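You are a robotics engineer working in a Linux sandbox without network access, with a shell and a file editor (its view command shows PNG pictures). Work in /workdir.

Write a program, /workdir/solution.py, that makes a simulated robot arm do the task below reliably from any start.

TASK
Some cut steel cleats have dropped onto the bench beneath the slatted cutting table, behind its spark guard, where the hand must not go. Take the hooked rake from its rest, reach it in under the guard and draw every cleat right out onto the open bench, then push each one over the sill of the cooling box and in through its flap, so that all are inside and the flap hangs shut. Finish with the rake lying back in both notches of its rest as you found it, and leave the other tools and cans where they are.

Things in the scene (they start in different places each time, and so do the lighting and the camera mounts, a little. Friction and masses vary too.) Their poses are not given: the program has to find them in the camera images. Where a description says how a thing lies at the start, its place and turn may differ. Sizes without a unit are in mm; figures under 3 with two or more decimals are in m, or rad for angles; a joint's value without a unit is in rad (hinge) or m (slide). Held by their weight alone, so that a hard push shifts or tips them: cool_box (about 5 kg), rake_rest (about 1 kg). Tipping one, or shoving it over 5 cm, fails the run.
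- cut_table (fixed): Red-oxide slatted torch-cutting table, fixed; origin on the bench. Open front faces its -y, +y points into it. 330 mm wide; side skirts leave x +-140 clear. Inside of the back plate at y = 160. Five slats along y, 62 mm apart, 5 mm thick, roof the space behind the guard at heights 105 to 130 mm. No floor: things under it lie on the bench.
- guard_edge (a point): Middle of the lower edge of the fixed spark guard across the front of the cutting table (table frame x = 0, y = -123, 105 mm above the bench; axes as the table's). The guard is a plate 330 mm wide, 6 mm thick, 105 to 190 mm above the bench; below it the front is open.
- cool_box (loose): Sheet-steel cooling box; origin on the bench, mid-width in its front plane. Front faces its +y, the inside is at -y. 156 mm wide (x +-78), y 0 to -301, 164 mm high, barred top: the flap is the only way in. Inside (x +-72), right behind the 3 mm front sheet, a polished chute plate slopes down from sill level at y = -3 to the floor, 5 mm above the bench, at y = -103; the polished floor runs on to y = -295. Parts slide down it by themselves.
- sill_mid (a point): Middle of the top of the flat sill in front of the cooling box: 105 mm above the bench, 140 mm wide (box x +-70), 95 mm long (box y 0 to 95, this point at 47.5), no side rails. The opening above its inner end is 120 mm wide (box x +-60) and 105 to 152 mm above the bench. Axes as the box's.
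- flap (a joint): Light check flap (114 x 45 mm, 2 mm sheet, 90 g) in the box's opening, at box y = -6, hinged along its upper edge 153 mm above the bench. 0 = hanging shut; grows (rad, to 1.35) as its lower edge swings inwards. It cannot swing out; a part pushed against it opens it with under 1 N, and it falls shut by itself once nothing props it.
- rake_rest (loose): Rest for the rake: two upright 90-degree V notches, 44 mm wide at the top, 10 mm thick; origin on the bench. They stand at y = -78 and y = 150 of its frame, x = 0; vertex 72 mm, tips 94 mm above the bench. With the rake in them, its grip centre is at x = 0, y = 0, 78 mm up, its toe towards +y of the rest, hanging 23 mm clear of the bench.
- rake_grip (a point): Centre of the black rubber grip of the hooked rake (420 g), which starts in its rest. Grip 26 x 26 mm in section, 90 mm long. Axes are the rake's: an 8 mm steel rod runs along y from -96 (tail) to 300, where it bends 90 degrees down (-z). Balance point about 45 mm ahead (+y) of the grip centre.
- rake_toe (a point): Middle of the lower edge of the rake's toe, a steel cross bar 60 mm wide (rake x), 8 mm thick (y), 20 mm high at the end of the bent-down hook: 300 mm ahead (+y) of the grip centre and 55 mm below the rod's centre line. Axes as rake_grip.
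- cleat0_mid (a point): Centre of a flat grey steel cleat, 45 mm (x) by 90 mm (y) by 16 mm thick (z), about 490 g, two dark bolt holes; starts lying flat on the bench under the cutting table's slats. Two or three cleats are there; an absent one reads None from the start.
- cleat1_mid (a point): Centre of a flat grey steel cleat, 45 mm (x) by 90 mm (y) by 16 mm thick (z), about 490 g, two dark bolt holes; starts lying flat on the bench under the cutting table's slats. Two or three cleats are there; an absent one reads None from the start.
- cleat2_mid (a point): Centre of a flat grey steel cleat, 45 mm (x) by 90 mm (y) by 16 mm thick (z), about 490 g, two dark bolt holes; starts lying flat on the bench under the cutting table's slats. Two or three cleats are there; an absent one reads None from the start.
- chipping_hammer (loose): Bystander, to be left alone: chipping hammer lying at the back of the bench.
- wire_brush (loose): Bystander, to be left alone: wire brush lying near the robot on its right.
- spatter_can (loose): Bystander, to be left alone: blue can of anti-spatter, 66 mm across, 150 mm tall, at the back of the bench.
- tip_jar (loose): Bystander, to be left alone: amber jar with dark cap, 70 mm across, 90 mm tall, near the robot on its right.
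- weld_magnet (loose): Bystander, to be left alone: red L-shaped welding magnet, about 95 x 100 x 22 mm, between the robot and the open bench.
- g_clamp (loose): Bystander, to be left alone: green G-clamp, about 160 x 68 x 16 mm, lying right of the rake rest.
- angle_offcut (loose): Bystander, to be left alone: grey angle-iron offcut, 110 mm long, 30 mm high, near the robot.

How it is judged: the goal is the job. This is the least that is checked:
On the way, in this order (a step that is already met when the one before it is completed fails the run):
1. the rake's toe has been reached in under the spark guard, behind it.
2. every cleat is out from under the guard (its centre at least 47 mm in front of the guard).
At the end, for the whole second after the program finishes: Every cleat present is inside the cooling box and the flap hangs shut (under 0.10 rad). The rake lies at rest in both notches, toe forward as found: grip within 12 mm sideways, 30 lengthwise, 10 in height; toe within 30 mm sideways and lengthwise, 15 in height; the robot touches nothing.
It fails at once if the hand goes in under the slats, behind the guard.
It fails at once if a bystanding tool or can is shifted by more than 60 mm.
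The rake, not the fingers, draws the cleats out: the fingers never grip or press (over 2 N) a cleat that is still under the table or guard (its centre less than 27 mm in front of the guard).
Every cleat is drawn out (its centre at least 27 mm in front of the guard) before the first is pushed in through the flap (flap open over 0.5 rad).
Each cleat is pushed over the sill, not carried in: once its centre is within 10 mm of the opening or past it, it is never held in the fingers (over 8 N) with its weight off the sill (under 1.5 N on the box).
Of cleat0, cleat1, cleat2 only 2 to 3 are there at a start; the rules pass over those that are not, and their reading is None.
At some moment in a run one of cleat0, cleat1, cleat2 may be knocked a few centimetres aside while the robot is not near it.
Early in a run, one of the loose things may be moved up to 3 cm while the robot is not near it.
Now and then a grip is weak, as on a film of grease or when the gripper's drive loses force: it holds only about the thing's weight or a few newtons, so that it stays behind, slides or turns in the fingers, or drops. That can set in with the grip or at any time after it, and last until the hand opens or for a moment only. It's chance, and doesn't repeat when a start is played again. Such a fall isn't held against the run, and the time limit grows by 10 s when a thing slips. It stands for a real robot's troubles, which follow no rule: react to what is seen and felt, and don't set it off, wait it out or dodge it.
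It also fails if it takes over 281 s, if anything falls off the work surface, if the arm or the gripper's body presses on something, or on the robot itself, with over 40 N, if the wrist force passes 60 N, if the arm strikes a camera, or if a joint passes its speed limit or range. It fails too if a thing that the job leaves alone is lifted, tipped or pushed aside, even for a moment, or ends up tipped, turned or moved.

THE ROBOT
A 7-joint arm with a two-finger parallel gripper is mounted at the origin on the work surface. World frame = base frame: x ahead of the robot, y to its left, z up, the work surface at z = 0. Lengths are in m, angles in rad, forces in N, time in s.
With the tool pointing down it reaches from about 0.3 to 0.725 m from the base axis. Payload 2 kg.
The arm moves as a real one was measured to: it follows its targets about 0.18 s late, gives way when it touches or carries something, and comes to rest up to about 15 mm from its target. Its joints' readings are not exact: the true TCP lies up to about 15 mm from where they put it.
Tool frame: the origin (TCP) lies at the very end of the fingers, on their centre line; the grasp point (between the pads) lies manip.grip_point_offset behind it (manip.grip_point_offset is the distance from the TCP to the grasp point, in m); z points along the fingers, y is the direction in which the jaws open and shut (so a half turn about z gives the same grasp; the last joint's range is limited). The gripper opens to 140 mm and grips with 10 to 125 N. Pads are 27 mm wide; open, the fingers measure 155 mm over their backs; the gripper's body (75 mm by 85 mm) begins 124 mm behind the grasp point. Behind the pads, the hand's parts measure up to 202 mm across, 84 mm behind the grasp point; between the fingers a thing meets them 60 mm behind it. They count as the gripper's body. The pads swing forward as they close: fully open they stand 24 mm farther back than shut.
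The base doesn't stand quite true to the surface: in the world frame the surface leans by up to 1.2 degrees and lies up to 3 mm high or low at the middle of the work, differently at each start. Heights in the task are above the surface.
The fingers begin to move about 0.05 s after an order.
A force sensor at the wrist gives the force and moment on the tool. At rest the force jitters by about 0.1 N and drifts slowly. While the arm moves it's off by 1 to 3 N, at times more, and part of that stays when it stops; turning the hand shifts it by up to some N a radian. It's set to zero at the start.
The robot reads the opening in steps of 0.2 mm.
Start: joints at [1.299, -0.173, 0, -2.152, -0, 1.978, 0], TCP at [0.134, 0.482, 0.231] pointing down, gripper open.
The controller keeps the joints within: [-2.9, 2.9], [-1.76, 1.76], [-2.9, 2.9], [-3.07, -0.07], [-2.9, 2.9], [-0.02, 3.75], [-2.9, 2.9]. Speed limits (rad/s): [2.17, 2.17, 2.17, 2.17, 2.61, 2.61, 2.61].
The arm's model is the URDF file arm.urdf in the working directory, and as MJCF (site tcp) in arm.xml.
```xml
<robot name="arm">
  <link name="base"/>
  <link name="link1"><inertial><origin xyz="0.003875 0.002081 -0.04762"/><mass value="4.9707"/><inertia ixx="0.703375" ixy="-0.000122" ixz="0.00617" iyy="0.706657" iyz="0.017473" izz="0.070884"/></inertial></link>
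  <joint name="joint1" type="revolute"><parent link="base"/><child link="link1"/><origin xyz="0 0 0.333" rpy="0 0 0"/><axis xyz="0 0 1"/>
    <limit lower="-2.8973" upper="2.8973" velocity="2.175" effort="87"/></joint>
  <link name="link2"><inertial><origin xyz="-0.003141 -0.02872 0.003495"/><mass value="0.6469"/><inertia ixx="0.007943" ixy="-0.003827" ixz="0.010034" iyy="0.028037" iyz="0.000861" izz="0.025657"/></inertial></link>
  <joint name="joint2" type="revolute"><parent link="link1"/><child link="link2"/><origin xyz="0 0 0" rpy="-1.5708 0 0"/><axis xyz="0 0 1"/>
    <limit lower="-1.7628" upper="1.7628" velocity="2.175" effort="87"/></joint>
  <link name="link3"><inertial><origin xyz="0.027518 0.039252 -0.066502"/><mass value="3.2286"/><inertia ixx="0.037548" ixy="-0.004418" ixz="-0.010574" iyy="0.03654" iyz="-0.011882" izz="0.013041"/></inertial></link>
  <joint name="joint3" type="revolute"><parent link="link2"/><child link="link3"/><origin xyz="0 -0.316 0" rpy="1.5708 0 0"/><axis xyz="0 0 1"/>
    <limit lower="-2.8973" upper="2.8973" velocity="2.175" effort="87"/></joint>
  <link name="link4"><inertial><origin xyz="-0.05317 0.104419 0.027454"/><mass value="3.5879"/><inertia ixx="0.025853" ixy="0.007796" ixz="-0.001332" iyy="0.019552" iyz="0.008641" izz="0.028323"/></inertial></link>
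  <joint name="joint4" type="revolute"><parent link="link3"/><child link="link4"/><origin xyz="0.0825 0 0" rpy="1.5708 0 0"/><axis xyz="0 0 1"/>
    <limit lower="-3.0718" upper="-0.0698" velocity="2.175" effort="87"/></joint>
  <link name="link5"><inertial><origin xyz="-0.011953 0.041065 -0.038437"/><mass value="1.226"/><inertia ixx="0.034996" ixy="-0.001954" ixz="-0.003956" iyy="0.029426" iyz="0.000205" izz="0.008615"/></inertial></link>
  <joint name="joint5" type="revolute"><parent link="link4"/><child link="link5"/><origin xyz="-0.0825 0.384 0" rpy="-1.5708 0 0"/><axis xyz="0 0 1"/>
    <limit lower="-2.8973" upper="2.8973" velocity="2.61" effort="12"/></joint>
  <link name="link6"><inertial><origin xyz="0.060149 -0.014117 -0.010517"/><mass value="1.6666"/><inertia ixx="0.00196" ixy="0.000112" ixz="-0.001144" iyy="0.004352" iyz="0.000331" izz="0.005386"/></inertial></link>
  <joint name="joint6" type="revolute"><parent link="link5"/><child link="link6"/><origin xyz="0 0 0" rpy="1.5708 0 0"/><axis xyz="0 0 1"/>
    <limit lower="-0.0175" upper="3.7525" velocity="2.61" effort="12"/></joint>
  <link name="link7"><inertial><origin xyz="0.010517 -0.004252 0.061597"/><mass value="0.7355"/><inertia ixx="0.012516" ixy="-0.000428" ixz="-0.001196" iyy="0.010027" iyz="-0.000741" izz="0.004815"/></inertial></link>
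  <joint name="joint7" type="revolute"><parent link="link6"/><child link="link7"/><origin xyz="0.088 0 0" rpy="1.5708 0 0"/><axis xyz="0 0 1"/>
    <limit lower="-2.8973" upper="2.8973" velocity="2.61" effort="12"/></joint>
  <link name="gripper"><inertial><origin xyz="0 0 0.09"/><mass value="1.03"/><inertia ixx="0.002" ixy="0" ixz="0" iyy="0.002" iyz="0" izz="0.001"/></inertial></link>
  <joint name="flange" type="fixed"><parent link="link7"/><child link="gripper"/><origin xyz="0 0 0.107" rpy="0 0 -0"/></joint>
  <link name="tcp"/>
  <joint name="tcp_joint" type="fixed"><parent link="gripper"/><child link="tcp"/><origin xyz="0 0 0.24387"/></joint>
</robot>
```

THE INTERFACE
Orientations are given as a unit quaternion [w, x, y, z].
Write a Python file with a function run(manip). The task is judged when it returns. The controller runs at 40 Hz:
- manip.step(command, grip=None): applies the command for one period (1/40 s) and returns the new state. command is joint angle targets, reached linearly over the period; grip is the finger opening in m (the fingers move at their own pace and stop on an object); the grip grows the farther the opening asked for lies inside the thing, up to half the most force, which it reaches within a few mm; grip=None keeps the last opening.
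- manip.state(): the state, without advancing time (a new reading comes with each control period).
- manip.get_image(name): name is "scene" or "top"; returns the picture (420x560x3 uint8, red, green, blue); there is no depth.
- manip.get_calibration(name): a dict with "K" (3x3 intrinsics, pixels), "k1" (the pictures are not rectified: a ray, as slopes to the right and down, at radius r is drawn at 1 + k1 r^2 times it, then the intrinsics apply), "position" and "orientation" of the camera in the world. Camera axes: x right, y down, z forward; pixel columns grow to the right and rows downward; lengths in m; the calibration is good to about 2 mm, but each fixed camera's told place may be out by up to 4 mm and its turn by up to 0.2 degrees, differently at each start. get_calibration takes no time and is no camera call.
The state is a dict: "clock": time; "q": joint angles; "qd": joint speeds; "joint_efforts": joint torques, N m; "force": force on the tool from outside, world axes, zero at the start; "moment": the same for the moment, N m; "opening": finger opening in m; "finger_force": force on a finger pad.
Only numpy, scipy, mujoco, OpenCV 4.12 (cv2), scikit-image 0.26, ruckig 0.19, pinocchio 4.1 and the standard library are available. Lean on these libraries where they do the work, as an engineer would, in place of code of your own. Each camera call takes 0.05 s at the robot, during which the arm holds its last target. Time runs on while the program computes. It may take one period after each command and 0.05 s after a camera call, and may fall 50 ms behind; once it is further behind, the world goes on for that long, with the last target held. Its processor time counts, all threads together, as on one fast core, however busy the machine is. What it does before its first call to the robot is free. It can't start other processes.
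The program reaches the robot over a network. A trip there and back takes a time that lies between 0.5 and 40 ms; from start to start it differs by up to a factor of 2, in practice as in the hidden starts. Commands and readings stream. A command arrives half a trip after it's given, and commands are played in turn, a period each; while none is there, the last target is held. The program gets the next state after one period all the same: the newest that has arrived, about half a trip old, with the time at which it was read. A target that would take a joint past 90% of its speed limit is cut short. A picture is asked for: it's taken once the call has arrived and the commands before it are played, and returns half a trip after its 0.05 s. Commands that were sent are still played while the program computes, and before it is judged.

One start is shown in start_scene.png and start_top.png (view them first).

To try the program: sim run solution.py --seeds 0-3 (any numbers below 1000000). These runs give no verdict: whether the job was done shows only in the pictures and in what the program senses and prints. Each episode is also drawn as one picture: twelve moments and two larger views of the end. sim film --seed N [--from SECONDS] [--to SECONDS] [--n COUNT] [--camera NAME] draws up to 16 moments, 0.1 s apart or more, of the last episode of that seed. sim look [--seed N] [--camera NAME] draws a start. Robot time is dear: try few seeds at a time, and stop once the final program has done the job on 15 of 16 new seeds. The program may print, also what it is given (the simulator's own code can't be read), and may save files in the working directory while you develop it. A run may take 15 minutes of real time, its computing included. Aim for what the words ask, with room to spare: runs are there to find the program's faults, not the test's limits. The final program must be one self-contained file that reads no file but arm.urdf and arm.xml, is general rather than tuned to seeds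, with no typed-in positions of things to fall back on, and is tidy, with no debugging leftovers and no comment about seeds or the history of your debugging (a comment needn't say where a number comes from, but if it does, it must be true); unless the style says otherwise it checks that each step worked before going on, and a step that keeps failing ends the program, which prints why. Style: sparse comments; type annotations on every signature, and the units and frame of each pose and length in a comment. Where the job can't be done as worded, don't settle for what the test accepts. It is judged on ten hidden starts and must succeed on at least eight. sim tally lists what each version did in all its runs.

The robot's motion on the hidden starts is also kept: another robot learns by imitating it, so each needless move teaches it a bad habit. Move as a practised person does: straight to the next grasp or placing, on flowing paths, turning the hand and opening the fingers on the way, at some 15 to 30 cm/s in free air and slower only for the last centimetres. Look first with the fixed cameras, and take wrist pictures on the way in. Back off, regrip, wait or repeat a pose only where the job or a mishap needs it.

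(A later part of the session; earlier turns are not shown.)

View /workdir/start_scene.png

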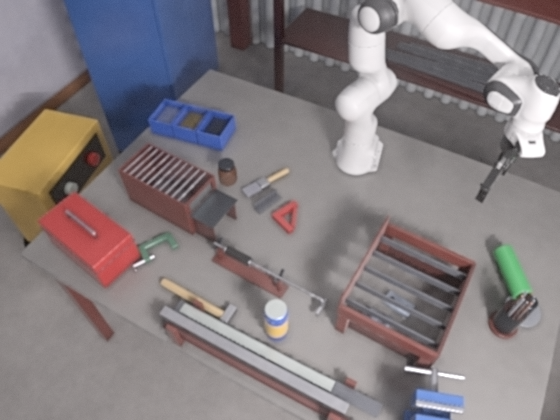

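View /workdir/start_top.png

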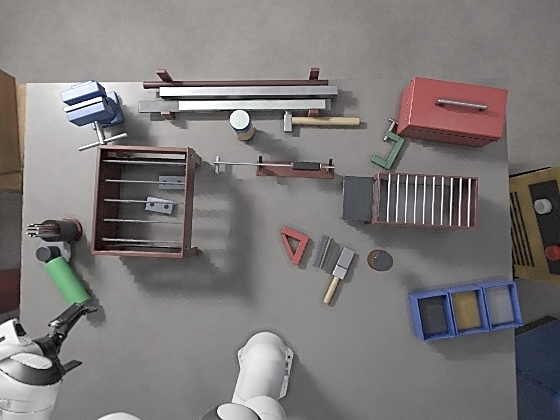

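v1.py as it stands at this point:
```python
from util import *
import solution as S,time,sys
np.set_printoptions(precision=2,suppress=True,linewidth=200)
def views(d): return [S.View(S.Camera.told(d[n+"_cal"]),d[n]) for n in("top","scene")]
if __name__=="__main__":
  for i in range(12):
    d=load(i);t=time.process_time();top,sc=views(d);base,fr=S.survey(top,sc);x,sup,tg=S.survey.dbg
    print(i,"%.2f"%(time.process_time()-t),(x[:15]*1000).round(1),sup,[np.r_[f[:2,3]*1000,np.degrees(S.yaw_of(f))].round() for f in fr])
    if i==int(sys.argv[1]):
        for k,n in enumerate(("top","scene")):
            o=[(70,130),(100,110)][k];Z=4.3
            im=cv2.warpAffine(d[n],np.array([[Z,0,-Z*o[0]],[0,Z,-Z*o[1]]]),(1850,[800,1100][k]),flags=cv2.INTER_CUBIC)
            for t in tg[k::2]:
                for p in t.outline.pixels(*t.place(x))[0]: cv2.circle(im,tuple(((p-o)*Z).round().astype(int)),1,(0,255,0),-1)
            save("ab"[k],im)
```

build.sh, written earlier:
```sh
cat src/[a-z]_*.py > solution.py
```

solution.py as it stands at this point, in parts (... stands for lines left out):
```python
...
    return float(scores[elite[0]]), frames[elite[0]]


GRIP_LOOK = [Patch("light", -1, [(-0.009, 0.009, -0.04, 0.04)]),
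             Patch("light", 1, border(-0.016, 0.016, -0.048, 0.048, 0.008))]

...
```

```bash
cd /workdir; cat > src/d_task.py <<'E'


# ---------------------------------------------------------------- the job

FAST, CARRY, CAREFUL, CREEP = 0.28, 0.2, 0.12, 0.035  # m/s
HAND_DOWN = np.array([[0, 1, 0, 0], [1, 0, 0, 0], [0, 0, -1, 0], [0, 0, 0, 1.0]])  # tool in a thing's frame
RAKE_GRASP = pose((0, 0.028, -0.016)) @ HAND_DOWN  # tool in the rake's frame, close to its balance point
TOE = pose((0, 0.3, -0.055))  # in the rake's frame
SEATED = pose((0, 0, 0.078))  # rake in the rest's frame
GUARD_Y = -0.123  # table frame
RAKE_WEIGHT, CLEAT_WEIGHT = 4.1, 4.8
TOE_CLEAR = 0.03  # toe height that passes over the cleats with the rod still under the guard
ENTRY = 0.04  # how far in front of the guard the toe changes lanes
OUT = 0.065  # how far in front of the guard a cleat's centre must lie for the hand to take it
SILL = 0.105
ON_SILL = 0.056  # box y at which a cleat's centre is set down
RAKE_POINTS = np.vstack([np.linspace((0, -0.096, 0), (0, 0.304, 0), 41), corners(STEEL[2:])[0], corners(GRIP)[0]])
CLEAT_POINTS = np.array([(x, y, 0.008) for x in np.linspace(-0.0225, 0.0225, 3) for y in np.linspace(-0.045, 0.045, 7)])

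Obstacle = tuple[Array, Array, float]  # pose, boxes, and the clearance wanted (m)


class Mishap(Exception):
    """A step went wrong in a way that another try may mend."""


def toe_pose(xy: Array, height: float, heading: float, pitch: float) -> Array:
    """Pose of the toe; `pitch` raises the handle."""
    return flat(xy[0], xy[1], heading, height) @ pose(rotvec=(-pitch, 0, 0))


def ahead(heading: float) -> Array:
    return np.array([-np.sin(heading), np.cos(heading)])


def raised(frame: Array, height: float) -> Array:
    return pose((0, 0, height)) @ frame


def sweep(frames: Sequence[Array], points: Array, steps: int = 5) -> Array:
    """The points (given in the moving frame) at several places between each frame and the next."""
    placed = np.array([apply(frame, points) for frame in frames])
    return np.linspace(placed[:-1], placed[1:], steps).reshape(-1, 3)


def risk(points: Array, obstacles: Sequence[Obstacle]) -> float:
    """Zero if the points keep every wanted clearance, and 1 for each 5 mm short, squared."""
    return sum((max(0.0, wanted - distance(points, frame, boxes).min()) / 0.005) ** 2
               for frame, boxes, wanted in obstacles)


def cheapest[T](options: Sequence[tuple[float, T]], danger: Callable[[T], float]) -> tuple[float, T]:
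    """The option with the least sum of its own cost and its danger."""
    best = (np.inf, options[0][1])
    for cost, option in sorted(options, key=lambda o: o[0]):
        if cost >= best[0]:
            break
        best = min(best, (cost + danger(option), option), key=lambda o: o[0])
    return best


@dataclass
class Stroke:
    """Toe poses for drawing one cleat out, and where the cleat will then lie."""
    reach: list[Array]  # from the entry, over the cleat, to above the bench behind it
    draw: list[Array]  # from the bench behind the cleat to the open bench
    leave: Array
    result: Array


class Job:
    def __init__(self, manip: Any) -> None:
        self.manip = manip
        self.arm = Arm(manip)
        top, scene = (View(Camera.told(manip.get_calibration(name)), manip.get_image(name))
                      for name in ("top", "scene"))
        self.arm.base, (self.table, self.box, self.rest) = survey(top, scene)
        self.cameras = {"top": top.camera, "scene": scene.camera}
        for view in (top, scene):
            self.sight_fingers(view, 9)
        self.magnet: list[Obstacle] = []
        self.sight_magnet(top)
        self.cleats = self.cleats_by_table(top)
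        self.count = len(self.cleats)
        if not 2 <= self.count <= 3:
            raise Failure(f"{self.count} cleats seen under the table")
        self.hold: Array | None = None  # pose of the rake in the tool frame
        self.roll = 0.0  # of the rake about its rod, from upright
        self.unloaded = np.zeros(6)  # wrist reading with an empty hand

    # ------------------------------------------------------------ looking

    def look(self, name: str) -> View:
        view = View(self.cameras[name], self.manip.get_image(name))
        self.arm.state = self.manip.state()
        view.hide(self.arm.hulls())
        return view

    def depth(self, point: Array) -> float:
        """How far behind the guard a point lies."""
        return float(apply(inv(self.table), [point[0], point[1], 0])[1] - GUARD_Y)

    def sight_fingers(self, view: View, reach: float) -> None:
        pixel = find_fingers(view, self.arm.tool(), self.arm.state["opening"], reach)
        if pixel is not None:
            self.arm.learn(lambda tool: view.camera.project(tool[:3, 3]), pixel, 0.4)

    def sight_magnet(self, view: View) -> None:
        found = find_magnet(view, (0.15, self.rest[0, 3] - 0.1, self.box[1, 3] + 0.1, self.table[1, 3] - 0.17))
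        if found:
            self.magnet = [(*found, 0.015)]

    def relocate(self, views: Sequence[View], frame: Array, template: Sequence[Patch], height: float,
                 shape: Array, others: Array | None, fine: tuple[str, int]) -> Array:
        """Pose of a loose fixture that may have been shifted; unchanged if it cannot be made out."""
        yaws = yaw_of(frame) + np.linspace(-0.2, 0.2, 11)
        best = (0.0, frame)
        for start in (frame, search(views[0], template, height, around(frame, 0.045), yaws, 0.005)[0][1]):
            targets = [Target(v, Outline.of(shape, start, v.camera, others=others),
                              lambda x, v=v, start=start: (start @ flat(*x), v.camera), ("rust", -1), fine) for v in views]
            x, support = fit(targets, np.array([0.005, 0.005, 0.03]), (3, 2.5, 1.25))
            if support.mean() > max(0.2, best[0] + 0.05):
                best = (support.mean(), start @ flat(*x))
        return best[1]

    def sight_rest(self, scene: View) -> None:
        self.rest = self.relocate([scene], self.rest, REST_LOOK, 0.008, REST, REST_ABOVE, ("rust", -1))

    def sight_box(self, scene: View) -> None:
        self.box = self.relocate([scene], self.box, BOX_LOOK, 0.164, BOX, None, ("light", 0))

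    def cleats_by_table(self, top: View) -> list[Array]:
        """Cleats under the table or only just out from it."""
        top.hide(apply(self.table, corners(np.vstack([TABLE, SLATS]))))
        x, y = apply(self.table, (0, -0.03, 0))[:2]
        found = find_cleats(top, CLEAT_LOOK, (x - 0.13, x + 0.13, y - 0.16, y + 0.16), 3, 0.45)
        return [cleat for cleat in found if self.depth(cleat[:3, 3]) > -OUT]

    def cleats_on_bench(self, view: View, region: Sequence[float] | None = None, count: int = 3) -> list[Array]:
        """Cleats on the open bench, by default where the rake leaves them."""
        view.hide([apply(self.table, corners(TABLE)).reshape(-1, 3), *apply(self.box, corners(BOX))])
        if region is None:
            x, y = apply(self.table, (0, GUARD_Y - 0.1, 0))[:2]
            region = (x - 0.18, x + 0.18, y - 0.08, y + 0.08)
        return find_cleats(view, CLEAT_LOOK + DRILLED_LOOK, region, count, 0.6)

    def obstacles(self) -> list[Obstacle]:
        return [(self.table, TABLE, 0.012), (self.rest, np.vstack([REST, NOTCHES]), 0.02),
                (self.box, SOLID_BOX, 0.022), *self.magnet]

    # ------------------------------------------------------------ the hand

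    def bumped(self) -> bool:
        return bool(np.linalg.norm(self.arm.felt()[:3] - self.unloaded[:3] + (0, 0, self.arm.load[0])) > 12)

    def travel(self, legs: Sequence[Leg]) -> None:
        """Moves the empty hand and stops."""
        if self.arm.move(legs, until=self.bumped) or self.arm.settle(self.bumped):
            self.arm.move([(raised(self.arm.goal(), 0.04), CAREFUL)])
            raise Mishap("the hand ran into something")

    def set_fingers(self, opening: float, seconds: float) -> None:
        for self.arm.grip in np.linspace(self.arm.state["opening"], opening, round(seconds / PERIOD) + 1)[1:]:
            self.arm.wait(PERIOD)

    def grasp(self, width: float) -> bool:
        """Closes on something `width` across; False, with the fingers open again, if the grip is not firm."""
        opening = self.arm.grip
        self.unloaded = self.arm.felt()
        self.arm.pressing = True
        self.set_fingers(width - 0.014, 0.35)
        firm = self.arm.wait(0.6, lambda: self.arm.state["finger_force"] > 25)
        self.arm.wait(0.1)
        self.arm.pressing = False
        if firm and abs(self.arm.state["opening"] - width) < 0.006:
            return True
        self.release(opening)
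        return False

    def release(self, opening: float) -> None:
        self.arm.load = np.zeros(4)
        self.hold = None
        self.set_fingers(opening, 0.2)
        self.arm.wait(0.5, lambda: self.arm.state["opening"] > opening - 0.004)

    def lower(self, frame: Array, carried: Array, touched: Callable[[], bool], beyond: float = 0.015) -> bool:
        """Lowers `carried` to `frame`, or a little beyond, until it touches; slow only at the end."""
        arm = self.arm
        near = raised(frame, 0.012)
        felt = (arm.goal() @ carried)[2, 3] > near[2, 3] and arm.move([(near, CAREFUL)], carried, touched)
        felt = felt or arm.move([(raised(frame, -beyond), CREEP)], carried, touched) or arm.settle(touched)
        return felt

    def pushed_up(self) -> bool:
        return bool(self.arm.rise()[2] > 3)

    # ------------------------------------------------------------ the rake

    def toe_offset(self) -> Array:
        """Pose in the tool frame that the toe has, or would have if the rake were upright."""
        return self.hold @ pose(rotvec=(0, -self.roll, 0)) @ TOE

    def toe(self) -> Array:
        return self.arm.tool() @ self.toe_offset()

    def rake_danger(self, toes: Sequence[Array], obstacles: Sequence[Obstacle]) -> float:
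        hand = corners(np.vstack(finger_boxes(0.026))).reshape(-1, 3)
        hold = inv(RAKE_GRASP) if self.hold is None else self.hold
        offset = hold @ pose(rotvec=(0, -self.roll, 0)) @ TOE
        return risk(sweep(toes, apply(inv(offset), np.vstack([apply(hold, RAKE_POINTS), hand]))), obstacles)

    def rake_lost(self) -> bool:
        return bool(abs(self.arm.state["opening"] - 0.026) > 0.007)

    def carry_rake(self, legs: Sequence[Leg], stop: bool = True) -> None:
        def trouble() -> bool:
            return self.rake_lost() or self.bumped()
        if self.arm.move(legs, self.toe_offset(), trouble) or (stop and self.arm.settle(trouble)):
            raise Mishap("the rake slipped" if self.rake_lost() else "the rake caught on something")

    def check_hold(self, top: View, scene: View) -> None:
        """Compares the rake in the pictures with where the hand should have it."""
        tool = self.arm.tool()
        expected = tool @ self.hold
        sigma = (0.002, 0.012, 0.005, 0.08, 0.01, 0.01) if abs(self.roll) < 0.7 else (0.005, 0.012, 0.002, 0.01, 0.01, 0.08)
        near, seen = track_rake((top, scene), expected, (0.002, 0.003, 0.002, 0.01, 0.01, 0.01), 0.028)
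        far, elsewhere = track_rake((top, scene), expected, sigma, 0.028)
        if far > near + 0.04:
            seen = elsewhere
        shift = (seen @ TOE - expected @ TOE)[:3, 3]
        print("  hold", round(near, 2), round(far, 2), (shift * 1000).round(1))
        if np.linalg.norm(shift) > 0.014 or max(near, far) < 0.25:
            self.hold = inv(tool) @ seen
            raise Mishap("the rake shifted in the fingers")

    def take_rake(self, rake: Array, seated: bool) -> None:
        """Grasps the rake lying at `rake` and lifts it clear."""
        arm = self.arm

        def upright(frame: Array) -> Array:
            return flat(*frame[:2, 3], yaw_of(frame), frame[2, 3]) @ pose(rotvec=(np.arcsin(frame[2, 1]), 0, 0))

        hover = raised(upright(rake) @ RAKE_GRASP, 0.06)
        arm.grip = 0.07
        self.travel(self.flight(hover))
        scene = self.look("scene")
        self.sight_fingers(scene, 3.5)
        self.sight_magnet(scene)
        if seated:
            before = self.rest
            self.sight_rest(scene)
            if np.abs(self.rest - before).max() > 0.004 and np.abs(apply(self.rest, TOE[:3, 3] / 3) - apply(before, TOE[:3, 3] / 3)).max() < 0.004:
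                self.rest = before
            rake = track_rake([scene], self.rest @ inv(before) @ rake, (0.002, 0.005, 0.0003, 0.001, 0.001, 0.004))[1]
        tool = upright(rake) @ RAKE_GRASP
        tool[2, 3] = max(tool[2, 3], 0.005)
        if np.linalg.norm(tool[:2, 3] - hover[:2, 3]) > 0.012:
            arm.move([(raised(tool, 0.045), CAREFUL)])
        self.travel([(tool, CAREFUL)])
        if not self.grasp(0.026):
            raise Mishap("no firm grip on the rake")
        self.roll = np.round(rotvec_of(inv(upright(rake)) @ rake)[1] / (np.pi / 2)) * np.pi / 2
        held = inv(upright(rake)) @ arm.tool()
        self.hold = inv(pose((0, *held[1:3, 3]), (rotvec_of(held @ HAND_DOWN)[0], 0, 0)) @ HAND_DOWN) @ pose(rotvec=(0, self.roll, 0))
        arm.load = np.r_[RAKE_WEIGHT, apply(self.hold, (0, 0.045, -0.009))]
        if seated:
            self.carry_rake([(raised(self.toe(), 0.05), CAREFUL)], stop=False)
        else:
            self.withdraw()

    def flight(self, hover: Array) -> list[Leg]:
        """Legs that take the empty hand to `hover`, rising only as far as what lies between needs."""
        start = self.arm.goal()
        hand = corners(np.vstack(finger_boxes(max(self.arm.grip, self.arm.state["opening"])))).reshape(-1, 3)
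        solids = [(self.table, SOLID_TABLE, 0.03), (self.box, SOLID_BOX, 0.02), (self.rest, SOLID_REST, 0.02),
                  (np.eye(4), np.array([[-1, 1, -1, 1, -1, 0.03]]), 0.0)]
        options = [(0.0, [hover])]
        for height, first, second in product((0.08, 0.14, 0.19, 0.24, 0.27), (0, 0.3), (0.7, 1)):
            vias = []
            for share in (first, second):
                via = pose(rotvec=share * rotvec_of(hover @ inv(start))) @ start
                via[:3, 3] = start[:3, 3] + share * (hover - start)[:3, 3]
                via[2, 3] = max(via[2, 3], height)
                vias.append(via)
            length = np.linalg.norm(np.diff([f[:3, 3] for f in (start, *vias, hover)], axis=0), axis=1).sum()
            options.append((0.01 + 20 * (length - np.linalg.norm((hover - start)[:3, 3])), [*vias, hover]))

        def danger(frames: list[Array]) -> float:
            return risk(sweep([start, *frames], hand, 10)[2 * len(hand):], solids)
        return [(frame, FAST) for frame in cheapest(options, danger)[1]]

    def entry_at(self, xy: Array, heading: float, pitch: float, height: float = TOE_CLEAR) -> Array:
        """Toe pose in front of the guard, on the line through `xy` with this heading."""
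        back = (self.depth(xy) + ENTRY) / np.cos(heading - yaw_of(self.table))
        return toe_pose(xy - back * ahead(heading), height, heading, pitch)

    def withdraw(self) -> None:
        """Lifts the toe over the cleats and brings it out in front of the guard."""
        toe = self.toe()
        xy, heading = toe[:2, 3], yaw_of(toe)
        height = TOE_CLEAR if self.roll == 0 else 0.008
        if self.depth(xy) < -ENTRY:
            self.carry_rake([(toe_pose(xy, max(height, toe[2, 3] + 0.03), heading, 0), CAREFUL)], stop=False)
            return
        lifted = toe_pose(xy, height, heading, 0.02)
        options = [(abs(turn) * 5 + pitch, [lifted, self.entry_at(xy, heading + turn, pitch, height)])
                   for turn in np.linspace(-0.3, 0.3, 7) for pitch in (0.02, 0.13, 0.2)]
        path = cheapest(options, lambda toes: self.rake_danger(toes, self.obstacles()))[1]
        self.carry_rake([(toe, CAREFUL) for toe in path], stop=False)

    def crossing(self, over_rest: Array, low: Array) -> list[Array]:
        """Toe poses between one above the rest and one low by the guard, both left out."""
        options = []
        for back, share, lift in product((0, 0.025, 0.05, 0.075, -0.03), (None, 0.5, 1), (0, 0.04)):
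            vias = [raised(over_rest @ pose((-0.3 * abs(back), -back, 0)), lift)] if back or lift else []
            if share:
                high = toe_pose(low[:2, 3], over_rest[2, 3] + lift, yaw_of(low), 0.02)
                first = vias[0] if vias else over_rest
                via = pose(rotvec=share * rotvec_of(high @ inv(first))) @ first
                via[:3, 3] = first[:3, 3] + share * (high - first)[:3, 3]
                vias.append(via)
            options.append((10 * abs(back) + 20 * lift + 0.3 * (share or 0), vias))
        obstacles = [(frame, boxes, max(wanted, 0.018)) for frame, boxes, wanted in self.obstacles()]
        return cheapest(options, lambda vias: self.rake_danger([over_rest, *vias, low], obstacles))[1]

    def plan_stroke(self, cleat: Array, others: Sequence[Array]) -> tuple[float, Stroke]:
        """The straightest stroke that keeps the rake and the cleat clear of everything else."""
        facing = yaw_of(self.table)
        lie = facing + wrap(yaw_of(cleat) - facing, np.pi / 2)
        lengthwise = abs(wrap(lie - yaw_of(cleat), np.pi)) < 0.8
        half = 0.045 if lengthwise else 0.0225
        outline = apply(cleat, CLEAT_POINTS)[:, :2]
        face = cleat[:2, 3] + half * ahead(lie)
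        options = []
        for heading, follow, side, pitch, out in product(facing + np.linspace(-0.3, 0.3, 13), (0, 0.6), (0, -0.01, 0.01),
                                                         (0.04, 0.21), (0.095, 0.078)):
            hook_heading = heading + np.clip(follow * (lie - heading), -0.25, 0.25)
            line = ahead(hook_heading)
            hook = face + side * ahead(hook_heading - np.pi / 2)
            hook = hook + (((outline - hook) @ line).max() + 0.016) * line
            cost = (8 * (heading - facing) ** 2 + 60 * max(0, abs(lie - hook_heading) - 0.2) ** 2 + 3 * abs(hook_heading - heading)
                    + 30 * abs(side) + pitch + 40 * (0.095 - out))
            options.append((cost, (hook, hook_heading, heading, side, pitch, out)))

        def build(hook: Array, hook_heading: float, heading: float, side: float, pitch: float, out: float) -> Stroke:
            def at(depth: float) -> Array:
                return hook - (self.depth(hook) - depth) / np.cos(heading - facing) * ahead(heading)
            inside, end = min(0.06, self.depth(hook) - 0.01), half + 0.004 - out
            level = 0.02 if self.depth(hook) > 0.06 else 0.6 * pitch
            result = at(-out) - side * ahead(heading - np.pi / 2)
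            return Stroke([toe_pose(at(min(-ENTRY, inside)), TOE_CLEAR, heading, 0.6 * pitch),
                           toe_pose(at(inside), TOE_CLEAR, (heading + hook_heading) / 2, level),
                           toe_pose(hook, TOE_CLEAR, hook_heading, level)],
                          [toe_pose(hook, 0, hook_heading, level),
                           toe_pose(at(inside), 0, (heading + hook_heading) / 2, max(level, 0.4 * pitch)),
                           toe_pose(at(end), 0, heading, pitch)],
                          toe_pose(at(end + 0.005), TOE_CLEAR, heading, 0.6 * pitch),
                          flat(*result, heading + (0 if lengthwise else np.pi / 2)))

        obstacles = self.obstacles()
        bar = np.linspace((-0.03, 0, 0.008), (0.03, 0, 0.008), 5)

        def danger(option: tuple) -> float:
            stroke = build(*option)
            return (self.rake_danger(stroke.reach + stroke.draw, obstacles)
                    + risk(sweep(stroke.draw, bar, 8), [(other, CLEAT, 0.008) for other in others])
                    + 0.5 * risk(sweep([cleat, stroke.result], CLEAT_POINTS * [0.9, 0.9, 1], 8), [(other, CLEAT, 0.006) for other in others])
                    + 0.1 * risk(apply(stroke.result, CLEAT_POINTS), [(other, CLEAT, 0.045) for other in others])
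                    + risk(apply(stroke.result, CLEAT_POINTS), [(f, b, 0.03) for f, b, _ in obstacles[1:]]))
        cost, option = cheapest(options, danger)
        return cost, build(*option)

    def next_stroke(self, drawn: Sequence[Array]) -> Stroke:
        here = (self.arm.goal() @ self.toe_offset())[:2, 3] if self.hold is not None else self.rest[:2, 3]
        order = sorted(self.cleats, key=lambda cleat: np.linalg.norm(self.entry_at(cleat[:2, 3], yaw_of(self.table), 0)[:2, 3] - here))
        plans = []
        for cleat in order:
            plans.append(self.plan_stroke(cleat, [other for other in (*self.cleats, *drawn) if other is not cleat]))
            if plans[-1][0] < 4:
                break
        cost, stroke = min(plans, key=lambda plan: plan[0])
        print("  stroke", round(cost, 2), [round(yaw_of(f) - yaw_of(self.table), 2) for f in stroke.draw], round(stroke.draw[-1][2, 1], 2))
        return stroke

    def draw(self, stroke: Stroke) -> None:
        arm = self.arm
        self.carry_rake([(stroke.reach[0], CARRY)] + [(toe, CARRY * 0.8) for toe in stroke.reach[1:]], stop=False)
        arm.wait(0.15)
        sideways = stroke.draw[0][:3, 0]
        touched = self.lower(stroke.draw[0], self.toe_offset(), lambda: arm.rise()[3:] @ sideways > 0.35)
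        floor = self.toe()[2, 3]
        print("  toe touch", touched, round(floor * 1000, 1))
        if not touched:
            raise Mishap("the rake gave way in the fingers")
        if floor > 0.011:
            self.withdraw()
            arm.settle()
            return
        self.carry_rake([(raised(toe, floor + 0.002), CAREFUL) for toe in stroke.draw], stop=False)
        arm.wait(0.3)
        self.carry_rake([(raised(stroke.leave, floor), CAREFUL)])

    def rake_out(self) -> None:
        """With the rake in hand, draws out every cleat that the hand cannot take where it lies."""
        drawn: list[Array] = []
        if self.cleats:
            entry = self.next_stroke(drawn).reach[0]
            here = self.arm.goal() @ self.toe_offset()
            vias = self.crossing(here, entry) if here[2, 3] > 0.06 else []
            self.carry_rake([(toe, CARRY) for toe in (*vias, entry)])
        else:
            self.arm.settle()
        for _ in range(2 * self.count + 2):
            top, scene = self.look("top"), self.look("scene")
            self.check_hold(top, scene)
            self.sight_rest(scene)
            self.sight_box(scene)
            self.cleats = self.cleats_by_table(top)
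            if not self.cleats:
                return
            drawn = [cleat for cleat in self.cleats_on_bench(scene) if self.depth(cleat[:3, 3]) < -OUT - 0.005]
            print("  cleats", len(self.cleats), len(drawn), find_cleats.dbg)
            self.draw(self.next_stroke(drawn))
        raise Failure("a cleat will not come out from under the guard")

    def stow_rake(self) -> Array:
        """Lays the rake in its notches, lets go and rises; returns where the rake is then seen."""
        arm = self.arm
        seat = self.rest @ SEATED @ TOE
        over = raised(seat, 0.05)
        vias = self.crossing(over, arm.goal() @ self.toe_offset())[::-1]
        self.carry_rake([(toe, CARRY) for toe in (*vias, over)], stop=False)
        self.lower(seat, self.toe_offset(), self.pushed_up, 0.012)
        print("  stow", ((self.toe() - seat)[:3, 3] * 1000).round(1))
        arm.load = np.zeros(4)
        arm.wait(0.15)
        self.release(0.07)
        self.travel([(raised(arm.goal(), 0.065), CARRY)])
        scene = self.look("scene")
        self.sight_rest(scene)
        score, rake = track_rake([scene], self.rest @ SEATED, (0.002, 0.01, 0.001, 0.005, 0.01, 0.005))
        print("  seated", round(score, 2), ((inv(self.rest @ SEATED) @ rake)[:3, 3] * 1000).round(1))
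        if score < 0.5:
            raise Mishap("the rake is not in its notches")
        return rake

    def put_rake_down(self) -> None:
        """Lays a rake that is still between the fingers on the bench, and opens them."""
        arm = self.arm
        if self.hold is not None and not self.rake_lost():
            toe = self.toe()
            lying = [(abs(turn) * 3 + 10 * on, toe_pose(toe[:2, 3] + on * ahead(yaw_of(toe)), 0, yaw_of(toe) + turn, -0.12))
                     for turn in np.linspace(-0.4, 0.4, 9) for on in (0, 0.03, 0.06)]
            obstacles = [(frame, boxes, 0.035) for frame, boxes, _ in self.obstacles()[1:]] + self.obstacles()[:1]
            place = cheapest(lying, lambda low: self.rake_danger([raised(low, 0.03), low], obstacles))[1]
            tool = raised(place @ inv(TOE) @ RAKE_GRASP, 0.002)
            arm.move([(raised(tool, max(0.0, min(arm.goal()[2, 3] - tool[2, 3], 0.04))), CAREFUL)], until=self.bumped)
            self.lower(tool, NO_OFFSET, self.pushed_up, 0.0)
        self.release(0.06)

    def find_fallen_rake(self) -> tuple[Array, bool]:
        """Pose of the rake, and whether it lies in its notches."""
        self.step_aside()
        top, scene = self.look("top"), self.look("scene")
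        self.sight_rest(scene)
        score, rake = track_rake((top, scene), self.rest @ SEATED, (0.002, 0.012, 0.002, 0.005, 0.1, 0.005))
        if score > 0.6:
            return rake, True
        for view in (top, scene):
            view.hide([*apply(self.table, corners(np.vstack([TABLE, SLATS]))), *apply(self.box, corners(BOX))])
        score, rake = find_rake(top, scene)
        print("  fallen", round(score, 2), rake.round(3))
        if score < 0.4:
            raise Failure("cannot find the rake")
        return rake, False

    def step_aside(self) -> None:
        """Takes the hand up over the table, where it hides nothing on the open bench."""
        self.arm.move([(raised(self.arm.goal(), 0.04), CARRY)])
        self.travel(self.flight(self.table @ pose((0, 0.02, 0.24)) @ HAND_DOWN))

    def use_rake(self) -> None:
        rake, seated, lost = self.rest @ SEATED, True, False
        for _ in range(6):
            try:
                if lost:
                    self.put_rake_down()
                    rake, seated = self.find_fallen_rake()
                lost = False
                self.take_rake(rake, seated)
                if self.roll == 0:
                    self.rake_out()
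                upright = self.roll == 0
                rake, seated, self.roll = self.stow_rake(), True, 0.0
                if upright and abs(apply(inv(self.rest), rake[:3, 3])[1]) < 0.016:
                    return
            except Mishap as mishap:
                print(f"{mishap}; taking it up again")
                lost = True
        raise Failure("the rake cannot be kept in hand")

    # ------------------------------------------------------------ the cleats

    def plan_grasp(self, cleat: Array, others: Sequence[Array]) -> tuple[float, tuple[Array, float]]:
        """Cost, tool pose and finger opening for taking a cleat across its width."""
        yaw = wrap(yaw_of(cleat) + 0.45, np.pi) - 0.45  # within the last joint's range
        centre = flat(*cleat[:2, 3], yaw, cleat[2, 3])
        options = [(60 * (0.07 - opening) + 40 * abs(along) + 100 * abs(side) + 4 * abs(lean),
                    (centre @ pose((side * (opening - 0.053) / 0.017, along, 0.004), (lean, 0, 0)) @ HAND_DOWN, opening))
                   for opening, along, side, lean in product((0.07, 0.058), (0, -0.014, 0.014, -0.028, 0.028), (0, -0.008, 0.008), (0, 0.2))]
        obstacles = [(other, CLEAT, 0.007) for other in others] + [(f, b, 0.012) for f, b, _ in self.obstacles()]

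        def danger(option: tuple[Array, float]) -> float:
            boxes = np.vstack(finger_boxes(option[1]))
            return risk(apply(option[0], np.vstack([corners(boxes).reshape(-1, 3), corners(boxes * [0, 0, 1, 1, 1, 1]).reshape(-1, 3)])), obstacles)
        return cheapest(options, danger)

    def cleat_lost(self) -> bool:
        return bool(self.arm.state["opening"] < 0.039)

    def pick_cleat(self, cleats: Sequence[Array]) -> Array:
        """Grasps the easiest of the cleats; returns its pose in the tool frame."""
        arm = self.arm
        plans = [(self.plan_grasp(cleat, [other for other in cleats if other is not cleat]), cleat) for cleat in cleats]
        (cost, (tool, arm.grip)), cleat = min(plans, key=lambda plan: plan[0][0])
        self.travel(self.flight(raised(tool, 0.05)))
        scene = self.look("scene")
        self.sight_fingers(scene, 2.5)
        again = self.cleats_on_bench(scene, around(cleat, 0.04), 1)
        print("  pick", round(cost, 2), find_cleats.dbg, again and ((again[0] - cleat)[:2, 3] * 1000).round(1))
        if cleat[2, 3] == 0:
            if not again or np.linalg.norm((again[0] - cleat)[:2, 3]) > 0.008:
                raise Mishap("the cleat has moved")
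        touched = self.lower(raised(tool, -0.004 - pad_setback(arm.grip)), NO_OFFSET, self.pushed_up)
        ends = arm.tool()[2, 3] + pad_setback(arm.state["opening"]) - cleat[2, 3]
        print("  touch", touched, round(ends * 1000, 1))
        if not touched or ends > 0.01:
            arm.move([(raised(arm.goal(), 0.05), CARRY)])
            raise Mishap("the fingers did not reach down beside the cleat")
        height = cleat[2, 3] - pad_setback(arm.state["opening"])
        arm.learn(lambda frame: frame[2:3, 3], np.array([height]), 0.001)
        arm.halt()
        arm.move([(tool, CAREFUL)])
        arm.wait(0.15)
        if not self.grasp(0.045):
            arm.move([(raised(arm.goal(), 0.05), CARRY)])
            raise Mishap("no firm grip on the cleat")
        held = inv(arm.tool()) @ flat(*cleat[:2, 3], yaw_of(tool @ HAND_DOWN), cleat[2, 3])
        held[1, 3] = 0
        arm.load = np.r_[CLEAT_WEIGHT, held[:3, 3]]
        return held

    def set_on_sill(self, held: Array) -> None:
        arm = self.arm
        start = arm.goal() @ held
        place = self.box @ pose((0, ON_SILL, SILL))
        over = raised(place, 0.028)
        before = self.box @ pose((0, 0.17, SILL + 0.035))
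        legs = [(raised(start, 0.04), CARRY)]
        if start[2, 3] < SILL / 2 and apply(inv(self.box), start[:3, 3])[1] < 0.3:
            legs = [(raised(start, SILL + 0.035), CARRY)]
        legs += [(before, FAST), (over, CARRY)] if apply(inv(self.box), start[:3, 3])[1] > 0.17 else [(over, CARRY)]

        def trouble() -> bool:
            return self.cleat_lost() or self.bumped()
        if arm.move(legs, held, trouble) or not self.lower(place, held, lambda: self.pushed_up() or self.cleat_lost()) or self.cleat_lost():
            self.release(0.07)
            arm.move([(raised(arm.goal(), 0.03), CARRY)])
            raise Mishap("the cleat slipped")
        print("  sill", ((inv(place) @ arm.tool() @ held)[:3, 3] * 1000).round(1))
        arm.load = np.zeros(4)
        arm.wait(0.1)
        self.release(0.06)

    def push_in(self) -> None:
        """Slides the open fingers back off the cleat on the sill, and pushes it through the flap with their ends."""
        arm = self.arm
        height = float(np.clip(arm.tool()[2, 3], SILL, SILL + 0.008)) + 0.001

        def at(y: float, lift: float = 0.0) -> Array:
            return self.box @ pose((0, y, height + lift)) @ HAND_DOWN
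        behind = ON_SILL + 0.045 + 0.0135 + 0.012
        for y in (behind, behind + 0.025):
            arm.move([(at(y), CAREFUL)])
            arm.wait(0.3)
            arm.grip = 0.022
            if arm.wait(0.4, lambda: arm.state["opening"] < 0.036):
                break
            self.release(0.06)

        def jammed() -> bool:
            return bool(np.linalg.norm(arm.felt()[:3] - self.unloaded[:3]) > 10)
        stuck = arm.move([(at(0.026), 0.1)], until=jammed) or arm.wait(0.35, jammed)
        arm.move([(at(0.11, 0.035), CARRY)])
        if stuck:
            raise Mishap("the cleat jammed in the opening")

    def box_cleats(self) -> None:
        inside, lost = 0, False
        for _ in range(self.count + 6):
            try:
                self.arm.settle()
                scene = self.look("scene")
                cleats = self.cleats_on_bench(scene)
                print("  bench", len(cleats), find_cleats.dbg)
                if inside == self.count:
                    return
                if not cleats:
                    raise Failure("no cleat")
                self.set_on_sill(self.pick_cleat(cleats))
                self.push_in()
                inside += 1
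            except Mishap as mishap:
                print(mishap)


SOLID_BOX = np.array([BOX[0], [-0.07, 0.07, 0, 0.095, 0, SILL]])
SOLID_TABLE = np.array([[-0.165, 0.165, -0.126, -0.12, 0, 0.19], [-0.165, 0.165, -0.126, 0.17, 0, 0.152]])
SOLID_REST = np.array([[-0.026, 0.026, -0.1, 0.304, 0, 0.096]])


def run(manip: Any) -> None:
    try:
        job = Job(manip)
        job.use_rake()
        job.box_cleats()
        print("done")
    except Failure as failure:
        print(f"stopped: {failure}")
E
python - <<'E'
s=open("/workdir/src/b_vision.py").read()
s=s.replace('''GRIP_LOOK = [Patch("light", -1, [(-0.009, 0.009, -0.04, 0.04)]),''','''GRIP_LOOK = [Patch("light", -1, [(-0.009, 0.009, -0.04, 0.04)]), Patch("red", -1, [(-0.009, 0.009, -0.04, 0.04)]),''')
open("/workdir/src/b_vision.py","w").write(s)
E
sh build.sh
cat > dev.py <<'E'
import sys,pickle,time,traceback,builtins,numpy as np
sys.path.insert(0,"/workdir")
import solution as S
np.set_printoptions(precision=3,suppress=True,linewidth=200,legacy="1.25")
class Rec:
    def __init__(s,m): s.m=m;s.log=[];s.pics=[];s.cal={};s.job=None;s.hook=None
    def state(s): return s.m.state()
    def get_calibration(s,n): s.cal[n]=s.m.get_calibration(n);return s.cal[n]
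    def get_image(s,n):
        im=s.m.get_image(n);j=s.job
        s.pics.append(dict(n=n,im=im,s=s.m.state(),**(dict(err=j.arm.error.copy(),hold=j.hold,rest=j.rest,box=j.box) if j else {})));return im
    def step(s,q,g=None):
        if s.hook: g=s.hook(s,g)
        st=s.m.step(q,g);j=s.job
        s.log.append(dict(qc=q,g=g,s=st,plan=j.arm.planned[-2-S.DELAY+1],err=j.arm.error,hold=j.hold));return st
def run(manip,setup=None):
    r=Rec(manip);ev=[]
    def pr(*a): t=manip.state()["clock"];ev.append((t,a));builtins.print("%.1f"%t,*a)
    S.print=pr
    oi=S.Job.__init__
    def init(self,m): oi(self,m);r.job=self
    S.Job.__init__=init
    if setup: setup(r)
    try: S.run(r)
    except Exception: traceback.print_exc(file=sys.stdout)
    j=r.job
    pickle.dump(dict(log=r.log,pics=r.pics,cal=r.cal,ev=[(t,str(a)) for t,a in ev],base=j.arm.base,cams={k:c.frame for k,c in j.cameras.items()},table=j.table),open("data/r_%d.pkl"%time.time_ns(),"wb"))
E
cat > go.sh <<'E'
p=${P:-dev.py}
for s in "$@"; do sim run $p --seeds $s | grep -v '^1 run'; for f in data/r_*.pkl; do [ -f $f ] && mv $f data/run$s.pkl; done; done
E
cat > dry.py <<'E'
from v1 import *
import lsim0
for i in range(12):
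    d=load(i);m=lsim0.M(1,.065);m.get_image=lambda n:d[n];m.get_calibration=lambda n:d[n+"_cal"]
    t=time.process_time();j=S.Job(m);print(i,"init %.2f"%(time.process_time()-t),j.arm.error*1000)
    j.hold=S.inv(S.RAKE_GRASP);hv=S.raised(j.rest@S.SEATED@S.RAKE_GRASP,.06);print("  flight",[f[:3,3] for f,_ in j.flight(hv)])
    j.arm.rest_at(j.arm.solve(hv,np.array([0,.4,0,-2,0,2.4,-1.5]),20));dr=[];over=S.raised(j.rest@S.SEATED@S.TOE,.05)
    while j.cleats:
        t=time.process_time();st=j.next_stroke(dr);t=time.process_time()-t
        if not dr: print("  cross",[f[:3,3] for f in [over]+j.crossing(over,st.reach[0])+[st.reach[0]]])
        k=np.argmin([np.linalg.norm(c[:2,3]-st.draw[0][:2,3]) for c in j.cleats]);j.cleats.pop(k);dr.append(st.result);print("    %.2fs"%t,S.apply(S.inv(j.table),st.result[:3,3])*1000)
        j.arm.rest_at(j.arm.solve(st.leave@S.inv(j.toe_offset()),j.arm.coming[-1],20))
    print("  back",[f[:3,3] for f in j.crossing(over,st.leave)])
E
sed '/^def down/,$d' lsim.py > lsim0.py; python dry.py
```

```text
0 init 0.38 [-2.01 -2.19  2.23  1.58 -0.75  0.69  3.78 -4.59  3.58 -0.41  2.16 -3.99 -0.  ]
  flight [array([0.13, 0.48, 0.23]), array([0.51, 0.03, 0.19]), array([ 0.67, -0.16,  0.12])]
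  stroke 0.19 [-0.1, -0.1, -0.1] -0.04
  cross [array([0.69, 0.11, 0.07]), array([0.48, 0.17, 0.07]), array([0.48, 0.17, 0.03])]
    0.04s [  49.76 -218.      0.  ]
  stroke 1.0 [0.08, -0.01, -0.1] -0.04
    0.43s [ -42.5 -217.     0. ]
  stroke 1.39 [-0.2, -0.2, -0.2] -0.04
    0.99s [-123.63 -216.01    0.  ]
  back [array([0.5 , 0.15, 0.07])]
1 init 0.38 [-2.61 -1.94  1.69  1.26 -0.84  1.05  5.7  -3.16  5.43 -1.7   3.23 -4.14  0.  ]
  flight [array([0.12, 0.48, 0.24]), array([0.49, 0.04, 0.19]), array([ 0.65, -0.14,  0.12])]
  stroke 1.73 [-0.15, -0.15, -0.15] -0.21
  cross [array([0.65, 0.13, 0.07]), array([0.58, 0.14, 0.03])]
    1.03s [  33.28 -218.      0.  ]
  stroke 0.21 [0.0, 0.0, 0.0] -0.21
    0.04s [ -76.77 -218.      0.  ]
  back []
2 init 0.37 [-1.64 -1.59  1.92  1.3  -0.66  0.63  3.44 -4.16  3.29  0.26  1.93 -2.94 -0.  ]
  flight [array([0.13, 0.48, 0.23]), array([0.49, 0.02, 0.19]), array([ 0.65, -0.17,  0.12])]
  stroke 0.04 [0.0, 0.0, 0.0] -0.04
  cross [array([0.66, 0.1 , 0.07]), array([0.56, 0.16, 0.03])]
    0.01s [  87. -218.    0.]
  stroke 0.08 [0.0, 0.0, 0.0] -0.04
    0.02s [  -0.01 -218.      0.  ]
  stroke 0.14 [-0.1, -0.1, -0.1] -0.04
    0.03s [ -98.66 -218.      0.  ]
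  back []
3 init 0.37 [-2.37 -3.23  2.41  1.89 -0.86  0.74  4.05 -4.39  3.84 -2.6   2.31 -6.04  0.  ]
  flight [array([0.13, 0.48, 0.24]), array([0.49, 0.07, 0.19]), array([ 0.65, -0.1 ,  0.12])]
  stroke 0.12 [-0.1, -0.1, -0.1] -0.04
  cross [array([0.65, 0.17, 0.07]), array([0.64, 0.14, 0.07]), array([0.39, 0.12, 0.07]), array([0.39, 0.12, 0.03])]
    0.02s [ -30.69 -218.      0.  ]
  stroke 0.78 [-0.1, -0.1, -0.1] -0.04
    0.37s [-112.07 -217.      0.  ]
  back [array([0.64, 0.14, 0.07]), array([0.32, 0.12, 0.07])]
4 init 0.37 [-2.39 -3.36  3.11  2.27 -0.94  0.71  3.88 -6.27  3.67 -0.98  2.26 -5.91  0.  ]
  flight [array([0.13, 0.48, 0.24]), array([0.51, 0.09, 0.19]), array([ 0.67, -0.08,  0.12])]
  stroke 0.04 [0.0, 0.0, -0.0] -0.04
  cross [array([0.67, 0.19, 0.07]), array([0.56, 0.19, 0.03])]
    0.01s [  79.12 -218.      0.  ]
  stroke 0.12 [-0.1, -0.1, -0.1] -0.04
    0.02s [ -14.16 -218.      0.  ]
  stroke 0.68 [0.08, -0.01, -0.1] -0.04
    0.24s [-108.52 -218.      0.  ]
  back []
5 init 0.37 [-1.99 -3.11  2.39  1.86 -0.77  0.58  3.13 -4.47  2.97 -2.14  1.78 -5.63  0.  ]
  flight [array([0.13, 0.48, 0.23]), array([0.51, 0.09, 0.19]), array([ 0.67, -0.07,  0.12])]
  stroke 0.04 [0.0, 0.0, -0.0] -0.04
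  cross [array([0.68, 0.2 , 0.07]), array([0.67, 0.18, 0.07]), array([0.6 , 0.17, 0.07]), array([0.54, 0.16, 0.03])]
    0.01s [  91.75 -218.      0.  ]
  stroke 0.08 [-0.05, -0.05, -0.05] -0.04
    0.01s [   1.68 -218.      0.  ]
  stroke 0.09 [-0.05, -0.05, -0.05] -0.04
    0.02s [ -94.91 -218.      0.  ]
  back [array([0.67, 0.18, 0.07])]
6 init 0.38 [-1.87 -2.32  1.92  1.46 -0.69  0.62  3.38 -3.68  3.22 -1.49  1.91 -4.35  0.  ]
  flight [array([ 0.66, -0.12,  0.12])]
  stroke 0.04 [0.0, 0.0, -0.0] -0.04
  cross [array([0.65, 0.16, 0.07]), array([0.56, 0.21, 0.03])]
    0.01s [  82.35 -218.      0.  ]
  stroke 0.08 [0.0, 0.0, -0.0] -0.04
    0.01s [  -4.31 -218.      0.  ]
  stroke 0.12 [-0.1, -0.1, -0.1] -0.04
    0.03s [-102.59 -218.      0.  ]
  back []
7 init 0.38 [-2.66 -1.87  1.08  0.95 -0.74  1.02  5.57 -1.52  5.27 -3.03  3.24 -4.27  0.  ]
  flight [array([0.13, 0.48, 0.23]), array([0.51, 0.02, 0.19]), array([ 0.67, -0.18,  0.12])]
  stroke 0.34 [-0.0, -0.0, -0.0] -0.04
  cross [array([0.68, 0.09, 0.07]), array([0.49, 0.2 , 0.07]), array([0.49, 0.2 , 0.03])]
    0.07s [  -6.59 -218.      0.  ]
  stroke 0.27 [-0.15, -0.15, -0.15] -0.04
    0.04s [ -99.36 -218.      0.  ]
  back [array([0.39, 0.2 , 0.07])]
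8 init 0.36 [-2.02 -2.58  1.19  1.15 -0.66  0.7   3.81 -1.47  3.65 -4.19  2.07 -5.28 -0.  ]
  flight [array([ 0.69, -0.16,  0.12])]
  stroke 0.04 [0.0, 0.0, -0.0] -0.04
  cross [array([0.69, 0.11, 0.07]), array([0.59, 0.18, 0.03])]
    0.01s [  71.07 -218.      0.  ]
  stroke 0.06 [-0.05, -0.05, -0.05] -0.04
    0.02s [ -20.18 -218.      0.  ]
  back []
9 init 0.37 [-0.82 -1.63  2.14  1.41 -0.48  0.2   1.1  -4.86  1.05  1.32  0.62 -2.44  0.  ]
  flight [array([0.13, 0.48, 0.24]), array([0.49, 0.06, 0.19]), array([ 0.65, -0.11,  0.12])]
  stroke 0.04 [-0.0, -0.0, -0.0] -0.04
  cross [array([0.66, 0.16, 0.07]), array([0.52, 0.13, 0.03])]
    0.01s [  73.23 -218.      0.  ]
  stroke 0.74 [-0.05, -0.05, -0.05] -0.04
    0.38s [ -19.19 -201.      0.  ]
  stroke 0.99 [-0.1, -0.1, -0.1] -0.04
    0.57s [-104.67 -201.      0.  ]
  back [array([0.66, 0.13, 0.07])]
10 init 0.37 [-1.67  1.02 -0.75 -0.6  -0.31  0.95  5.19  1.76  4.94 -0.81  2.96  0.58  0.  ]
  flight [array([0.12, 0.49, 0.22]), array([0.5 , 0.09, 0.19]), array([ 0.66, -0.07,  0.12])]
  stroke 0.04 [0.0, 0.0, 0.0] -0.04
  cross [array([0.67, 0.2 , 0.07]), array([0.5 , 0.2 , 0.03])]
    0.01s [ -15.76 -218.      0.  ]
  stroke 0.53 [0.0, 0.0, 0.0] -0.04
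    0.15s [ -94.77 -218.      0.  ]
  back []
11 init 0.35 [-3.31 -3.82  2.96  2.29 -1.15  1.15  6.27 -5.41  5.96 -3.14  3.55 -7.36 -0.  ]
  flight [array([0.13, 0.47, 0.25]), array([0.49, 0.02, 0.19]), array([ 0.64, -0.18,  0.12])]
  stroke 0.04 [0.0, 0.0, 0.0] -0.04
  cross [array([0.64, 0.1 , 0.07]), array([0.6 , 0.11, 0.07]), array([0.56, 0.12, 0.03])]
    0.01s [  79.33 -218.      0.  ]
  stroke 0.16 [-0.1, -0.1, -0.1] -0.04
    0.03s [ -11.89 -218.      0.  ]
  stroke 0.18 [-0.1, -0.1, -0.1] -0.04
    0.03s [-101.54 -218.      0.  ]
  back [array([0.51, 0.11, 0.07])]
```

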